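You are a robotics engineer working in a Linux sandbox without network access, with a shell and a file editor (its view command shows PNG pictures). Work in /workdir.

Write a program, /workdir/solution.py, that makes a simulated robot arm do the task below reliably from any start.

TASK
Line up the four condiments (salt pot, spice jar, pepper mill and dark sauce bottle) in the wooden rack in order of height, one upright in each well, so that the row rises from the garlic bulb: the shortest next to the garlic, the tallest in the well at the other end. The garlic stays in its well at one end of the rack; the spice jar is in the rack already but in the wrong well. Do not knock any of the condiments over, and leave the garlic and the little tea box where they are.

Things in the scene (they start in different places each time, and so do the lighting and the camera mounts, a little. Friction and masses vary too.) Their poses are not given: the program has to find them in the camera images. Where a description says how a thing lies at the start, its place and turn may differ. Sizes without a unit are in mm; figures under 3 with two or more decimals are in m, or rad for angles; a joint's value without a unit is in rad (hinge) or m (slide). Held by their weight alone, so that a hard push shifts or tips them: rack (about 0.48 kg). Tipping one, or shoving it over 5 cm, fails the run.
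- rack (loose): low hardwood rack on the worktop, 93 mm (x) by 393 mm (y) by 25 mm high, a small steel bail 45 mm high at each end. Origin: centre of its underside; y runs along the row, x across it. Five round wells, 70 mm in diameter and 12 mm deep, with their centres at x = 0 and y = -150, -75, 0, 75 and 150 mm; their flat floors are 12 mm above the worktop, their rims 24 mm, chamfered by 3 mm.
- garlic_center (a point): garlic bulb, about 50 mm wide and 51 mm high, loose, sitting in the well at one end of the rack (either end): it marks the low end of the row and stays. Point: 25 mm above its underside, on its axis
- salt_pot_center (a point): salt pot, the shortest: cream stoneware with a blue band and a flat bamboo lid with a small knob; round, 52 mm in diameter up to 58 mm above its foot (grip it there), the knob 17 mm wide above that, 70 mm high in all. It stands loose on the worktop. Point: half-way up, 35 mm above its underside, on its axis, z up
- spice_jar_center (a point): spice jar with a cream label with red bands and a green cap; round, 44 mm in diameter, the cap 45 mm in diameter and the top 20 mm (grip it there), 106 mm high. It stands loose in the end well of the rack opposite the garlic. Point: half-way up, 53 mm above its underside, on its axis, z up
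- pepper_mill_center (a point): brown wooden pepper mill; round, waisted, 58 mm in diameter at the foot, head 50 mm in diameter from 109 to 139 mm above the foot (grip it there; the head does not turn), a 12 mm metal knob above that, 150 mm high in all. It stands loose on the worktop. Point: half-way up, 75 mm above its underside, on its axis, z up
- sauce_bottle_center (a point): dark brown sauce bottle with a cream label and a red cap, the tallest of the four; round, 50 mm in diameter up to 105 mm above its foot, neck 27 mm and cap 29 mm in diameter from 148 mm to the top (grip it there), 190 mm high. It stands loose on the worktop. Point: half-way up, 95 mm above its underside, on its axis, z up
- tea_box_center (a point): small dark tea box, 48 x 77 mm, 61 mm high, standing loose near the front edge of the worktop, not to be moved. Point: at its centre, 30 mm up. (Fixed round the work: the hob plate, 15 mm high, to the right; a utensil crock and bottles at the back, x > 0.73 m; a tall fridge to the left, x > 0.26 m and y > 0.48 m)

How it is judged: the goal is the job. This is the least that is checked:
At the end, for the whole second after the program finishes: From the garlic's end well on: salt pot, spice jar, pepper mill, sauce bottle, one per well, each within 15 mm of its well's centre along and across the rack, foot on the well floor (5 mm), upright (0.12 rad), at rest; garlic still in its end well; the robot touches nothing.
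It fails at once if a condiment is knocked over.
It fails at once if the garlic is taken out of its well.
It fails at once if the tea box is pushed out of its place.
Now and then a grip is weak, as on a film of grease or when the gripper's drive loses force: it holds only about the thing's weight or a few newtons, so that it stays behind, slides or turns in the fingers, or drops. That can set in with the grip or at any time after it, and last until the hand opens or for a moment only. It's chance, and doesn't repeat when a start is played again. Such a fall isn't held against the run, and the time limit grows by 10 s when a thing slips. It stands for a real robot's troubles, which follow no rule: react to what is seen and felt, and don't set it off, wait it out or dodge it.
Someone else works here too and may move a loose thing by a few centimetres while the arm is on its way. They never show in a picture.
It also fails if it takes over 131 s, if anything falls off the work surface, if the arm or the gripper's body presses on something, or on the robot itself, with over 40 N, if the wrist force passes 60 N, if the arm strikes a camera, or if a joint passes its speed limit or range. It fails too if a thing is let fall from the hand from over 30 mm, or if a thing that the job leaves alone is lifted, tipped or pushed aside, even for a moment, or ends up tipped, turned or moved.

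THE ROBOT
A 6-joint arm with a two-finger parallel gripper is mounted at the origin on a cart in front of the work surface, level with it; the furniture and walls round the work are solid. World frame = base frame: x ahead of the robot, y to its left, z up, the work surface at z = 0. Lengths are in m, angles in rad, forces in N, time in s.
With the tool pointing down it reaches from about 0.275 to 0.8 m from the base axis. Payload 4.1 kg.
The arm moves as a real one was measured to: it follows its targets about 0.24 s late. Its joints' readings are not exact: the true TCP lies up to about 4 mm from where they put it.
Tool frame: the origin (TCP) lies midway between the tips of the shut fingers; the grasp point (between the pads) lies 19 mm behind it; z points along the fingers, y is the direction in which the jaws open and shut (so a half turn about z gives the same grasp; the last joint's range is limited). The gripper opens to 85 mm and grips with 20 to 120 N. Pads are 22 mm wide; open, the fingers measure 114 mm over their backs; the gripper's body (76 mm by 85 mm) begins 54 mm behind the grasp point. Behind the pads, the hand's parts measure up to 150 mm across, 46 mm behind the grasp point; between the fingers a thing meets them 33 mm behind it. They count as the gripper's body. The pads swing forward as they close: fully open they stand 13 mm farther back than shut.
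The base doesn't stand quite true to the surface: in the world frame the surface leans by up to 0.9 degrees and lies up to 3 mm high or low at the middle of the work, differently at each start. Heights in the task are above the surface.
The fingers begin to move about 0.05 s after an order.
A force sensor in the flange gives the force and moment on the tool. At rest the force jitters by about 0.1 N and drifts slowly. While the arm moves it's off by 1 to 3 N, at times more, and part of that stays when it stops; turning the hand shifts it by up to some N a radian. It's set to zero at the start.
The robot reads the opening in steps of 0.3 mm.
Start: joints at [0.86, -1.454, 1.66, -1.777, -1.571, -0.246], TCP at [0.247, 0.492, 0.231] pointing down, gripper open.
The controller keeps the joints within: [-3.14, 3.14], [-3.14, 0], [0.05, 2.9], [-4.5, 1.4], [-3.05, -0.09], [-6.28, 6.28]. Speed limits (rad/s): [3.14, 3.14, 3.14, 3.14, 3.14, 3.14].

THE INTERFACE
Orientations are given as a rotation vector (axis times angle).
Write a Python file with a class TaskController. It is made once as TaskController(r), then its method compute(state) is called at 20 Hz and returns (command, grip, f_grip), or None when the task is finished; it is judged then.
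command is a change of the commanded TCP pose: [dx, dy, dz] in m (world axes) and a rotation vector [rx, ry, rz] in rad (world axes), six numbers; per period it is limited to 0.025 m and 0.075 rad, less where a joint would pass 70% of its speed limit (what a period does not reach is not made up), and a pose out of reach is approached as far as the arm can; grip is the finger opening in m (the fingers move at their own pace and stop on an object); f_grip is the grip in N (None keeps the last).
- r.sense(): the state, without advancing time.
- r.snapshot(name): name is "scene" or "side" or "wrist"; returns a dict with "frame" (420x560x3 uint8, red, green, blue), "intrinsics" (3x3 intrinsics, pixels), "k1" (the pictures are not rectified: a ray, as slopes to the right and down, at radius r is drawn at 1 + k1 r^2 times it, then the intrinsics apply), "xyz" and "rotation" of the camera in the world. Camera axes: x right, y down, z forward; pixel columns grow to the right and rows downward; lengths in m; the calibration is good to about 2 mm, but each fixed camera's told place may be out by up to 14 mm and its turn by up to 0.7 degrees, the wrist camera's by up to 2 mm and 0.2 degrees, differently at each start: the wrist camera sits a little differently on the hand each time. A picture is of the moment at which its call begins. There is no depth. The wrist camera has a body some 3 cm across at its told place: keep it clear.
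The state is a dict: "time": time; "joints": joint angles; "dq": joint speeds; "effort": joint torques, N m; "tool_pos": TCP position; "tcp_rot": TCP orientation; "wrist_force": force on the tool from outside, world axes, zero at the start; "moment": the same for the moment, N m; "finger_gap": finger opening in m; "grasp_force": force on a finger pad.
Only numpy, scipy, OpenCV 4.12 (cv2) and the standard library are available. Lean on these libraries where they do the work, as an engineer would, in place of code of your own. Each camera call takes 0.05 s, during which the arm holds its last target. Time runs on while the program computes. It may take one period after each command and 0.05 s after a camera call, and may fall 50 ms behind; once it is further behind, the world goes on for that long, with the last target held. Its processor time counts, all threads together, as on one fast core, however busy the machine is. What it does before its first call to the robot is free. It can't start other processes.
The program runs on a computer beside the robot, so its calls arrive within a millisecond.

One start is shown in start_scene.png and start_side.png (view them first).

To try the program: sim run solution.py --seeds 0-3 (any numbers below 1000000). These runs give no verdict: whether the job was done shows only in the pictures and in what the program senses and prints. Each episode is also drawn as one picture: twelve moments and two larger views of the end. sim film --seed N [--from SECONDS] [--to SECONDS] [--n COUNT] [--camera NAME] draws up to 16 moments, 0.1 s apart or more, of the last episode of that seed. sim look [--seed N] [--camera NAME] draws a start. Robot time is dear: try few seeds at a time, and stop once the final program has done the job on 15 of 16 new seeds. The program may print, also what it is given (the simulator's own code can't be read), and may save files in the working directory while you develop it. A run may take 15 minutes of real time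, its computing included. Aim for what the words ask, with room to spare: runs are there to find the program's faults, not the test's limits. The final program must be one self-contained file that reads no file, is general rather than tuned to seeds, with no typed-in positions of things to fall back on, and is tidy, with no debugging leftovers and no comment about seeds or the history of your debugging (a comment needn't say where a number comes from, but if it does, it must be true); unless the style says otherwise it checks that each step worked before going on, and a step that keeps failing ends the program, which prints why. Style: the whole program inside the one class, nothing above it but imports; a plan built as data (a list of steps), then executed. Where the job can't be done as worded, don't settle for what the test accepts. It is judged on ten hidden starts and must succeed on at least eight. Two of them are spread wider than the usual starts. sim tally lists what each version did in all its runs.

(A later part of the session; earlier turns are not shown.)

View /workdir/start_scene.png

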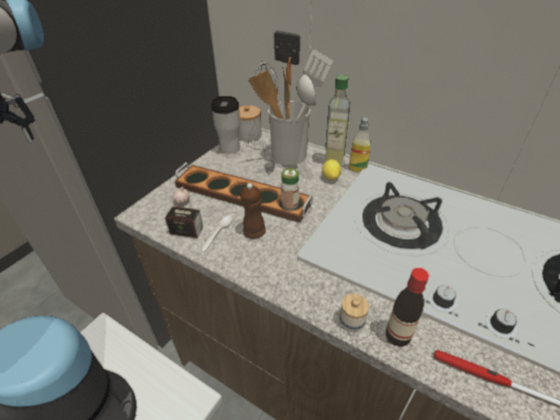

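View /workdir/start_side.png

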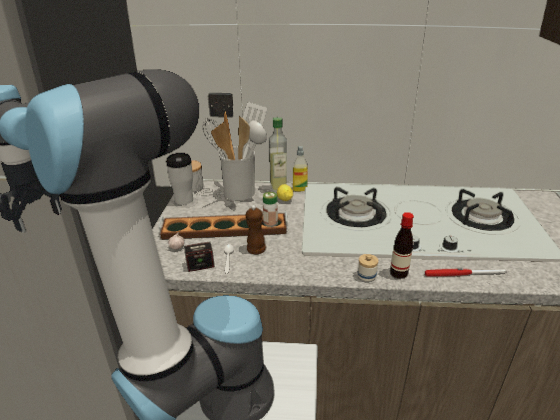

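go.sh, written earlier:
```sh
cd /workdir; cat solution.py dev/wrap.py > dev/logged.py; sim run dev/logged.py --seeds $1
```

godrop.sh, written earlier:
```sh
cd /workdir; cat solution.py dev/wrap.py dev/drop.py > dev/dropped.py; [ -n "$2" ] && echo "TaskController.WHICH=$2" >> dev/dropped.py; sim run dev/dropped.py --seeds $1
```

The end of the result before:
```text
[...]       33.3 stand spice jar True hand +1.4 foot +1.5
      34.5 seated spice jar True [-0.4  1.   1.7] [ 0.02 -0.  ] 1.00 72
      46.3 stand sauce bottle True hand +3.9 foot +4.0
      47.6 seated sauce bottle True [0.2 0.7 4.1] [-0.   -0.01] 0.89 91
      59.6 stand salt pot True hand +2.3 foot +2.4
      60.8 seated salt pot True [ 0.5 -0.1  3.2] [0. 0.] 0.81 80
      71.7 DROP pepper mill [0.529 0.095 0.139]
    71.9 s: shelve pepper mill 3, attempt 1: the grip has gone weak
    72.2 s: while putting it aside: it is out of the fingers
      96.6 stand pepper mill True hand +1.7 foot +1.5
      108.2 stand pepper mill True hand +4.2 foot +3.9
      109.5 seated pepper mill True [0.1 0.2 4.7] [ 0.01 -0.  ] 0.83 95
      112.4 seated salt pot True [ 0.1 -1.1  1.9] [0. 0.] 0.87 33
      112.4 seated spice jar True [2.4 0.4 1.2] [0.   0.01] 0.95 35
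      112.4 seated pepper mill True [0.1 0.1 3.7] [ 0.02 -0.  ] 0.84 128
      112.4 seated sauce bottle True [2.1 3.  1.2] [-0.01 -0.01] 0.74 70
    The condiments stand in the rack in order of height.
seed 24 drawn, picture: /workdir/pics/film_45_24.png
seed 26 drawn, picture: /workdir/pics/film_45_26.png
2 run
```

```bash
cd /workdir && cat -n solution.py | sed -n 1,430p
```

```bash
cd /workdir && cat -n solution.py | sed -n 430,900p
```

```bash
cd /workdir && cat dev/go.sh dev/godrop.sh dev/wrap.py dev/drop.py dev/ed.py; sim tally | tail -40
```

```text
     1	import contextlib
     2	import itertools
     3	from types import SimpleNamespace
     4	
     5	import cv2
     6	import numpy as np
     7	from scipy.optimize import least_squares
     8	from scipy.spatial import cKDTree
     9	
    10	
    11	class TaskController:
    12	    """Lines up four condiments in a rack by height, working from the wrist camera.
    13	
    14	    Things are found by fitting their known shapes to colour edges. A hand place is
    15	    (x, y, z, yaw, pitch), with the tool pointing down at pitch 0. The motions are
    16	    generators that yield one command per control period.
    17	    """
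    18	
    19	    class StepFailed(Exception):
    20	        """A step's check did not pass; the message says why."""
    21	
    22	    PERIOD = 0.05
    23	    ATTEMPTS = 5
    24	    OPEN = 0.085
    25	    PAD = 0.019
    26	    LEAST_ROOM = -0.004
    27	    GRIP_FORCE = 40.0
    28	    SLANTED_GRIP_FORCE = 100.0
    29	    TRAVEL_Z = 0.24
    30	    CARRY_HEIGHTS = (0.035, 0.074, 0.13, 0.215)
    31	    WORKTOP = ((0.34, 0.74), (-0.54, 0.40))
    32	    BACK, LEFT = 0.73, 0.48
    33	    HOB_CORNER = (0.49, -0.11)
    34	    SPATULAS = [((0.738, 0.071, 0.298), (0.80, 0.12, 0.17)), ((0.748, 0.193, 0.277), (0.80, 0.15, 0.17))]
    35	    SURVEY = [(0.42, 0.22, 0.33), (0.58, 0.24, 0.33), (0.56, 0.06, 0.33), (0.47, -0.14, 0.33), (0.45, -0.34, 0.33)]
    36	    WELLS = np.array([[0.0, y, 0.012] for y in (-0.15, -0.075, 0.0, 0.075, 0.15)])
    37	
    38	    # Colour classes: spans of hue (degrees), saturation, and brightness relative to the worktop.
    39	    COLOURS = {
    40	        "red": ((-20, 10), (0.5, 2), (0.15, 9)),
    41	        "rust": ((-10, 20), (0.35, 2), (0.15, 9)),
    42	        "green": ((55, 165), (0.33, 2), (0.1, 9)),
    43	        "tan": ((20, 80), (0.15, 0.56), (0.3, 9)),
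    44	        "blue": ((195, 245), (0.2, 2), (0.12, 9)),
    45	        "brown": ((10, 34), (0.28, 2), (0.06, 0.7)),
    46	        "wood": ((10, 36), (0.28, 2), (0.12, 9)),
    47	        "felt": ((60, 220), (0.04, 2), (-1, 0.7)),
    48	        "dark": ((-99, 399), (-1, 2), (-1, 0.3)),
    49	        "dim": ((-99, 399), (-1, 2), (-1, 0.45)),
    50	        "pale": ((-99, 399), (-1, 0.25), (0.35, 9)),
    51	    }
    52	
    53	    # Shortest first. grip: TCP height above the foot. bulk: (radius, top) of cylinders that enclose it.
    54	    # parts, top down: (colour, colour around it if known, profile of (height, radius) in mm).
    55	    # flank: further parts, which help only when the thing has fallen over.
    56	    CONDIMENTS = {
    57	        "salt pot": dict(height=0.070, width=0.052, grip=0.028, bulk=[(0.026, 0.070)], parts=[
    58	            ("tan", None, [(51, 25.8), (58, 25.8)]),
    59	            ("blue", None, [(14, 26.2), (19.5, 26.2)])]),
    60	        "spice jar": dict(height=0.106, width=0.045, grip=0.075, bulk=[(0.0225, 0.106)], parts=[
    61	            ("green", None, [(86, 22.7), (106, 22.4)])], flank=[
    62	            ("rust", None, [(59, 22.5), (67, 22.5)]),
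    63	            ("rust", None, [(14, 22.5), (17.5, 22.5)]),
    64	            ("pale", None, [(2, 22.5), (50, 22.5), (74, 22.5), (82, 18.5)])]),
    65	        "pepper mill": dict(height=0.150, width=0.048, grip=0.107, bulk=[(0.029, 0.04), (0.025, 0.150)], parts=[
    66	            ("pale", "brown", [(139.8, 4.4), (141.8, 5.8), (144.3, 6.3), (146.8, 5.8), (148.8, 4.4), (150, 2)]),
    67	            ("brown", None, [(103, 23.7), (118, 24.7), (124, 24.2), (130, 20.8), (136, 16.5)]),
    68	            ("brown", None, [(1, 28.5), (10, 28.4), (30, 26.8)])], flank=[
    69	            ("brown", None, [(40, 24), (58, 20.5), (75, 18.3)])]),
    70	        "sauce bottle": dict(height=0.190, width=0.029, grip=0.150, bulk=[(0.025, 0.135), (0.016, 0.190)], parts=[
    71	            ("red", None, [(157.5, 15.1), (190, 13.6)]),
    72	            ("dark", None, [(83.5, 24), (105, 24), (120, 21.6)]),
    73	            ("dark", None, [(1, 24.3), (16, 24.3)])]),
    74	    }
    75	
    76	    # How far a fit may stray from its starting pose: x, y, z in m and turns about them in rad.
    77	    FIRST_SIGHT = (0.02, 0.02, 0.006, 0.008, 0.008, 0.1)
    78	    ON_SURFACE = (0.02, 0.02, 0.0005, 0.003, 0.003, 0.05)
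    79	    CLOSE_UP = (0.02, 0.02, 0.0015, 0.003, 0.003, 0.05)
    80	    FALLEN = (0.02, 0.02, 0.012, 0.15, 0.15, 0.2)
    81	    FREE = (0.01, 0.01, 0.01, 0.1, 0.1, 0.1)
    82	
    83	    def __init__(self, r):
    84	        cv2.setNumThreads(1)
    85	        self.robot = r
    86	        self.state = r.sense()
    87	        tool = self._tool_pose()
    88	        self.hand = np.r_[tool[:3, 3], np.arctan2(tool[1, 0], tool[0, 0]), 0.0]
    89	        self.commanded = tool
    90	        self.opening, self.force = self.OPEN, self.GRIP_FORCE
    91	        self.held = self.in_hand = self.as_gripped = None
    92	        self.dropped = False
    93	        self.row = self.slope = self.carry_heights = None
    94	        self.white = np.full(3, 150.0)
    95	        self._build_models()
    96	        self.program = self._execute()
    97	
    98	    def compute(self, state):
    99	        self.state = state
   100	        return next(self.program, None)
   101	
   102	    # ---- The plan ----
   103	
   104	    def _execute(self):
   105	        plan = [("survey",), ("schedule",)]
   106	        actions = {"survey": self._survey, "schedule": lambda: self._schedule(plan),
   107	                   "shelve": self._shelve, "inspect": self._inspect}
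   108	        for action, *arguments in plan:
   109	            label = " ".join(map(str, [action, *arguments]))
   110	            for attempt in range(1, self.ATTEMPTS + 1):
   111	                try:
   112	                    yield from actions[action](*arguments) or ()
   113	                    break
   114	                except self.StepFailed as failure:
   115	                    print(f"{self.state['time']:.1f} s: {label}, attempt {attempt}: {failure}")
   116	                    yield from self._make_safe()
   117	            else:
   118	                print(f"Stopped: '{label}' keeps failing.")
   119	                return
   120	        print("The condiments stand in the rack in order of height.")
   121	
   122	    def _schedule(self, plan):
   123	        """Append the moves: the jar first, to free its well, then the rest, nearest to the rack first."""
   124	        names = list(self.CONDIMENTS)
   125	        order = sorted(names, key=lambda name: (name != "spice jar", -self.things[name].pose[1, 3]))
   126	        plan += [("shelve", name, names.index(name) + 1) for name in order] + [("inspect",)]
   127	
   128	    def _survey(self):
   129	        """Look over the worktop and find the rack, the tea box, the condiments and the garlic's end."""
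   130	        if self.hand[1] > 0.4:
   131	            yield from self._move([(0.25, 0.35, 0.29, 1.3, 0), (*self.SURVEY[0], np.pi / 2, 0)], speed=0.4)
   132	        views = []
   133	        for place in self.SURVEY:
   134	            yield from self._move([(*place, np.pi / 2, 0)], speed=0.4, tolerance=0.004)
   135	            views.append(self._look())
   136	        jar = self.things["spice jar"]
   137	        for thing in (*self.things.values(), self.rack):
   138	            thing.pose = None
   139	        searches = [(thing, self._grid(self.WORKTOP, 0.007, 0.012 * (thing is jar)), [0])
   140	                    for thing in reversed(self.things.values())]
   141	        searches.append((self.rack, self._grid(((0.48, 0.74), (-0.03, 0.3)), 0.01, 0), np.arange(-0.7, 0.71, 0.05)))
   142	        for thing, area, yaws in searches:
   143	            fit = self._find(thing, views, area, self._turns(yaws), self.FIRST_SIGHT)
   144	            if not fit.good:
   145	                raise self.StepFailed(f"the {thing.name} is not to be seen")
   146	            thing.pose = fit.pose
   147	        area = self._grid(((0.37, 0.6), (0.05, 0.38)), 0.007, self.rack.pose[2, 3])
   148	        area = area[self._apply(np.linalg.inv(self.rack.pose), area)[:, 0] < -0.07]
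   149	        tea_box = self._find(self.tea_box, views[:2], area, self._turns(np.arange(0, np.pi, 0.2)), self.FIRST_SIGHT)
   150	        self.tea_box.pose = tea_box.pose
   151	        feet = np.array([thing.pose[:3, 3] for thing in (*self.things.values(), self.rack) if thing is not jar])
   152	        # The worktop as a plane z = (x, y, 1) . slope; two extra rows keep its lean small where the feet do not fix it.
   153	        rows = np.vstack([np.c_[feet[:, :2], np.ones(len(feet))], 0.2 * np.eye(3)[:2]])
   154	        self.slope = np.linalg.lstsq(rows, np.r_[feet[:, 2], 0, 0], rcond=None)[0]
   155	        jar_end = self._apply(np.linalg.inv(self.rack.pose), jar.pose[:3, 3])[1]
   156	        self.row = self.WELLS if jar_end > 0 else self.WELLS[::-1]
   157	        garlic_in_well = self._shows(views, self._well(0) + self._ring(0.012, 0.03, 12), "pale", 0.4) and not self._shows(
   158	            views, self._well(0) + self._ring(0.012, 0, 12), "felt", 0.6)
   159	        if not garlic_in_well:
   160	            print("The garlic is not in its well. It is left alone; the row rises towards the jar's first well.")
   161	        # Things are carried over the height of the garlic and the tea box unless both places are known.
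   162	        self.carry_heights = self.CARRY_HEIGHTS[0 if garlic_in_well and tea_box.good else 1:]
   163	
   164	    def _shelve(self, name, well):
   165	        thing = self.things[name]
   166	        view = yield from self._hover(thing)
   167	        if not self._seated(thing, well, [view]):
   168	            yield from self._grasp(thing)
   169	            yaw = self._best_yaw(thing, self._well(well), self._rack_yaw(), 0.008)
   170	            yield from self._carry(well, yaw)
   171	            yield from self._set_down(well, yaw)
   172	
   173	    def _inspect(self):
   174	        """Check the whole row from above."""
   175	        views = []
   176	        for well in (1.5, 4):
   177	            spot = self._apply(self.rack.pose, self.row[0] + well * (self.row[1] - self.row[0]))
   178	            yield from self._travel((spot[0] - 0.03, spot[1], 0.3, self._rack_yaw(), 0))
   179	            views.append(self._look())
   180	        self._update(views)
   181	        for well, thing in enumerate(self.things.values(), start=1):
   182	            if not self._seated(thing, well, views):
   183	                yield from self._shelve(thing.name, well)
   184	
   185	    def _make_safe(self):
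   186	        """After a failed step: stand down what is still held, then clear the worktop with an open hand."""
   187	        if self.held:
   188	            yield from self._halt()
   189	            try:
   190	                yield from self._put_aside()
   191	            except self.StepFailed as failure:
   192	                print(f"{self.state['time']:.1f} s: while putting it aside: {failure}")
   193	                self.dropped = True
   194	        yield from self._release()
   195	        yield from self._rise()
   196	
   197	    # ---- Picking, carrying and setting down ----
   198	
   199	    def _hover(self, thing):
   200	        """Get above the standing thing, turned so that the hand will fit round it; returns the last view."""
   201	        yaw = self._rack_yaw()
   202	        for _ in range(5):
   203	            if self.dropped:
   204	                yield from self._recover(thing)
   205	            yield from self._rise()
   206	            self.opening = self.OPEN
   207	            aim = thing.pose[:3, 3].copy()
   208	            yaw = self._best_yaw(thing, aim, yaw, 0.018)
   209	            yield from self._travel((*aim[:2], self.TRAVEL_Z, yaw, 0))
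   210	            view = self._look()
   211	            self.dropped = thing.name not in self._update([view], thing)
   212	            foot = thing.pose[:3, 3]
   213	            if not self.dropped and np.linalg.norm(foot - aim) < 0.015 and self._best_yaw(thing, foot, yaw, 0.012) == yaw:
   214	                return view
   215	        raise self.StepFailed("it does not stay put")
   216	
   217	    def _grasp(self, thing):
   218	        """Come down on the thing in stages, looking again at each, and grip it."""
   219	        for height in (thing.height + 0.015, thing.grip):
   220	            for _ in range(3):
   221	                aim = thing.pose[:3, 3].copy()
   222	                yield from self._descend(np.r_[aim[:2], aim[2] + height, self.hand[3:]])
   223	                seen = thing.name in self._update([self._look()], thing)
   224	                miss = np.linalg.norm(thing.pose[:2, 3] - aim[:2])
   225	                cramped = self._room_round(thing, thing.pose[:3, 3], self.hand[3:4])[0] < self.LEAST_ROOM
   226	                if not seen or cramped or (miss > 0.01 and height == thing.grip):
   227	                    raise self.StepFailed("it is no longer clear under the hand")
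   228	                if miss < 0.003:
   229	                    break
   230	        yield from self._close(thing, self.GRIP_FORCE)
   231	
   232	    def _close(self, thing, force):
   233	        """Shut the fingers on the thing, and check by the gap and by sight that it is between them."""
   234	        self.force = force
   235	        for margin in (0.012, 0.012, 0.01, 0.008, 0.006, 0.004, 0.002, 0, -0.002, -0.004):
   236	            self.opening = thing.width + margin
   237	            yield self._command(self.hand)
   238	        yield from self._fingers(0.0)
   239	        if abs(self.state["finger_gap"] - thing.width) > 0.006:
   240	            self.dropped = True
   241	            raise self.StepFailed(f"the fingers closed to {self.state['finger_gap'] * 1000:.0f} mm")
   242	        self.held = thing
   243	        self.in_hand = np.linalg.inv(self._tool_pose()) @ thing.pose
   244	        self._measure_in_hand()
   245	        self.as_gripped = self.in_hand
   246	
   247	    def _carry(self, well, yaw):
   248	        """Lift, and follow a clear route to above the well, looking at the rack again on the way."""
   249	        for stop_short in (0.09, 0.0):
   250	            route = self._route(self._well(well), yaw)
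   251	            remaining = np.linalg.norm(route[:, :2] - route[-1, :2], axis=1)
   252	            if stop_short and remaining[0] < stop_short + 0.03:
   253	                continue
   254	            if abs(route[0, 2] - self.hand[2]) > 0.004:
   255	                yield from self._move(route[:1], speed=0.08, tolerance=0.003, watch=True)
   256	            yield from self._move(route[remaining >= stop_short], speed=0.15, guard=12, watch=True)
   257	            self._sight_rack()
   258	
   259	    def _set_down(self, well, yaw):
   260	        """Lower the held thing into the well until it is felt to stand, let go and check it."""
   261	        thing = self.held
   262	        goal = self._hand_for(self._well(well), yaw)
   263	        if np.linalg.norm(goal[:2] - self.hand[:2]) > 0.002:
   264	            yield from self._move([(*goal[:2], *self.hand[2:])], speed=0.1, guard=12, watch=True)
   265	        yield from self._move([goal + [0, 0, 0.019, 0, 0]], speed=0.1, guard=12, watch=True)
   266	        self._sight_rack()
   267	        if not (yield from self._stand_on(self._well(well), yaw)):
   268	            raise self.StepFailed("it met something above the well's floor")
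   269	        yield from self._release()
   270	        yield from self._move([self._shifted(z=thing.height - thing.grip + 0.02)], speed=0.2, tolerance=0.004)
   271	        if not self._seated(thing, well, [self._look()]):
   272	            raise self.StepFailed("it is not seated in its well")
   273	
   274	    def _stand_on(self, spot, yaw):
   275	        """Lower the held thing's foot to a spot, creeping until it is felt; false if it stops high."""
   276	        goal = self._hand_for(spot, yaw)
   277	        start = np.r_[goal[:2], min(goal[2] + 0.011, max(goal[2], self.hand[2])), goal[3:]]
   278	        unloaded = self.state["wrist_force"][2]
   279	        with contextlib.suppress(self.StepFailed):
   280	            yield from self._move([start], speed=0.06, guard=8)
   281	            while self.hand[2] > goal[2] - 0.006 and self.state["wrist_force"][2] - unloaded < 5:
   282	                yield self._command(self._shifted(z=-0.014 * self.PERIOD))
   283	            yield from self._halt()
   284	        self._measure_in_hand()
   285	        return self.held.pose[2, 3] < spot[2] + 0.009
   286	
   287	    def _release(self):
   288	        opening = self.opening or self.OPEN
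   289	        if self.held:
   290	            self.held.pose = self._pose(self.held.pose[:3, 3], (0, 0, 0))
   291	            opening = self._gap_for(self.held)
   292	        self.held = None
   293	        yield from self._fingers(opening)
   294	
   295	    def _sight_rack(self):
   296	        if self.rack.name not in self._update([self._look()], self.rack):
   297	            raise self.StepFailed("the rack is not to be seen")
   298	
   299	    def _measure_in_hand(self):
   300	        """Find how the held thing sits in the fingers, even if it has slid or turned; fails if it is gone."""
   301	        thing, view = self.held, self._look()
   302	        if self.state["finger_gap"] < 0.6 * thing.width or self.state["grasp_force"] < 1:
   303	            raise self.StepFailed("it is out of the fingers")
   304	        model = thing if self.in_hand[2, 2] < -0.9 else thing.fallen
   305	        fit = self._fit(model, [view], view.tool @ self.in_hand, self.FREE)
   306	        if fit.share < 0.7:
   307	            pivot = np.array([0, 0, -0.02])
   308	            for slide, turn in itertools.product((0.0, 0.015, 0.03), (0.0, -0.25, 0.25)):
   309	                change = self._pose(pivot, (0, turn, 0)) @ self._pose([0, 0, slide] - pivot, (0, 0, 0))
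   310	                other = self._fit(model, [view], view.tool @ change @ self.in_hand, self.FREE, reaches=(16, 8, 3))
   311	                fit = max(fit, other, key=lambda f: f.share)
   312	        if fit.good:
   313	            self.in_hand = np.linalg.inv(view.tool) @ fit.pose
   314	        thing.pose = view.tool @ self.in_hand
   315	
   316	    def _watch_grip(self):
   317	        """Track the held thing, and fail the step as soon as it is seen or felt to slide or turn."""
   318	        thing, view = self.held, self._look()
   319	        fit = self._fit(thing, [view], view.tool @ self.in_hand, self.FREE, reaches=(10, 4))
   320	        if fit.good:
   321	            self.in_hand = np.linalg.inv(view.tool) @ fit.pose
   322	        thing.pose = view.tool @ self.in_hand
   323	        change = self.in_hand - self.as_gripped
   324	        slid = np.linalg.norm(change @ (0, 0, thing.grip + 0.02, 1))
   325	        # The mill's round head may settle a little sideways between the pads without harm.
   326	        turned = abs(change[0, 2]) > 0.08 or abs(self.in_hand[1, 2]) > 0.12
   327	        if slid > 0.005 or turned or not fit.good or abs(self.state["finger_gap"] - thing.width) > 0.006:
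   328	            raise self.StepFailed("it slipped in the fingers")
   329	        if self.state["grasp_force"] < 0.45 * self.GRIP_FORCE:
   330	            raise self.StepFailed("the grip has gone weak")
   331	
   332	    def _well(self, well):
   333	        return self._apply(self.rack.pose, self.row[well])
   334	
   335	    def _level(self, points):
   336	        """The worktop's height under some points."""
   337	        return points[..., :2] @ self.slope[:2] + self.slope[2]
   338	
   339	    def _rack_yaw(self):
   340	        """The yaw that opens the jaws across the row, with the camera on the garlic's side."""
   341	        along = self._well(0) - self._well(4)
   342	        return np.arctan2(along[1], along[0])
   343	
   344	    def _hand_for(self, foot, yaw):
   345	        """The hand place, at a given yaw, that holds the thing upright with its foot at a point."""
   346	        lean = np.arctan2(self.in_hand[0, 2], -self.in_hand[2, 2])
   347	        hand = np.array([0, 0, 0, yaw, lean if abs(lean) > 0.05 else 0])
   348	        hand[:3] = foot - (self._hand_pose(hand) @ self.in_hand)[:3, 3]
   349	        return hand
   350	
   351	    def _seated(self, thing, well, views):
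   352	        """Whether the thing is seen upright on the floor of the well."""
   353	        fit = self._fit(thing, views, thing.pose, (0.02, 0.02, 0.003, 0.05, 0.05, 0.1))
   354	        miss = fit.pose[:3, 3] - self._well(well)
   355	        seated = fit.good and np.linalg.norm(miss[:2]) < 0.012 and abs(miss[2]) < 0.009 and fit.pose[2, 2] > np.cos(0.1)
   356	        if seated:
   357	            thing.pose = self._pose((*fit.pose[:2, 3], self._well(well)[2]), (0, 0, 0))
   358	        return seated
   359	
   360	    # ---- Getting over slips and falls ----
   361	
   362	    def _put_aside(self):
   363	        """Stand the held thing on the nearest free, level spot, so that it can be gripped anew."""
   364	        tried = []
   365	        for _ in range(3):
   366	            self._measure_in_hand()
   367	            foot = self.held.pose[:3, 3]
   368	            spot, yaw = self._free_spot(foot, tried)
   369	            if foot[2] < spot[2] + 0.008 and not tried:
   370	                spot, yaw = np.r_[foot[:2], min(spot[2], foot[2])], self.hand[3]
   371	            if np.linalg.norm(spot[:2] - foot[:2]) > 0.006 or yaw != self.hand[3]:
   372	                route = self._route(spot, yaw)
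   373	                yield from self._move(route[:1], speed=0.1, tolerance=0.004)
   374	                self._measure_in_hand()
   375	                yield from self._move(route, speed=0.12, turn_rate=0.8, guard=20)
   376	                self._measure_in_hand()
   377	            if (yield from self._stand_on(spot, yaw)):
   378	                return
   379	            tried.append(spot)
   380	        raise self.StepFailed("no level spot was found")
   381	
   382	    def _free_spot(self, foot, tried):
   383	        """The nearest empty well or bare place on the worktop that leaves the hand room, and a yaw for it."""
   384	        others = np.array([thing.pose[:2, 3] for thing in self.things.values() if thing is not self.held])
   385	        wells = [spot for spot in map(self._well, range(1, 5)) if np.linalg.norm(others - spot[:2], axis=1).min() > 0.05]
   386	        bare = self._grid(((-0.2, 0.201), (-0.2, 0.201)), 0.01, 0) + [*foot[:2], 0]
   387	        bare[:, 2] = self._level(bare)
   388	        bare = bare[(bare[:, 0] > 0.385) & (bare[:, 0] < 0.7) & (bare[:, 1] < 0.33) & (self._hob_distance(bare) > 0.035)]
   389	        spots = np.vstack([*wells, bare])
   390	        is_well = np.arange(len(spots)) < len(wells)
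   391	        cost = np.linalg.norm(spots[:, :2] - foot[:2], axis=1) - 0.015 * is_well
   392	        for spot in tried:
   393	            cost += np.linalg.norm(spots - spot, axis=1) < 0.05
   394	        yaws = self.hand[3] + np.arange(-6, 7) * np.pi / 6
   395	        yaws = yaws[np.abs(yaws) < 3.7]
   396	        places = np.pad(spots, ((0, 0), (0, 2))) + np.array([self._hand_for(np.zeros(3), yaw) for yaw in yaws])[:, None]
   397	        raised = places + np.outer(is_well, [0, 0, 0.02, 0, 0])
   398	        room = np.minimum(self._clearance(places, self.held, self._gap_for(self.held)), self._clearance(raised, self.held, 0, loaded=True))
   399	        cost = cost + 0.05 * np.abs(yaws - self.hand[3])[:, None] + 10 * (room < 0.005)
   400	        k, i = np.unravel_index(cost.argmin(), cost.shape)
   401	        return spots[i], yaws[k]
   402	
   403	    def _recover(self, thing):
   404	        """Search widely for a thing that has dropped or is not where it was, and stand it up if it has fallen."""
   405	        x, y, _ = thing.pose[:3, 3]
   406	        level = self._level(thing.pose[:3, 3])
   407	        views = []
   408	        for dx, dy in ((-0.05, 0.08), (0.03, -0.01), (-0.05, -0.1)):
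   409	            yield from self._travel((np.clip(x + dx, 0.4, 0.62), np.clip(y + dy, -0.45, 0.28), 0.3, np.pi / 2, 0))
   410	            views.append(self._look())
   411	        self._update(views)
   412	        area = ((max(x - 0.2, 0.33), min(x + 0.2, 0.78)), (y - 0.22, y + 0.22))
   413	        fits = [self._find(thing, views, self._grid(area, 0.007, level + 0.008), self._turns([0]), self.FALLEN)]
   414	        if fits[0].share < 0.75:
   415	            on_side = self._pose((0, 0, 0), (0, np.pi / 2, 0))[:3, :3]
   416	            turns = [turn @ on_side for turn in self._turns(np.arange(0, 2 * np.pi, np.pi / 12))]
   417	            positions = np.vstack([self._grid(area, 0.008, level + thing.bulk[0][0] + z) for z in (0, 0.02)])
   418	            fits.append(self._find(thing.fallen, views, positions, turns, self.FALLEN, tries=6))
   419	            end_for_end = fits[1].pose @ self._pose((0, 0, thing.height - 0.008), (np.pi, 0, 0))
   420	            fits += [self._fit_fallen(thing, views, pose) for pose in (fits.pop().pose, end_for_end)]
   421	        fit = max(fits, key=lambda f: f.count * f.share)
   422	        if fit.share < 0.35 or fit.count < 30:
   423	            raise self.StepFailed(f"the {thing.name} is not to be seen")
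   424	        thing.pose = fit.pose
   425	        if fit.pose[2, 2] < np.cos(0.2):
   426	            yield from self._stand_up(thing, views)
   427	        else:
   428	            thing.pose = self._pose(self._grip_point(thing) - (0, 0, thing.grip + self.PAD), (0, 0, 0))
   429	        self.dropped = False
   430
```

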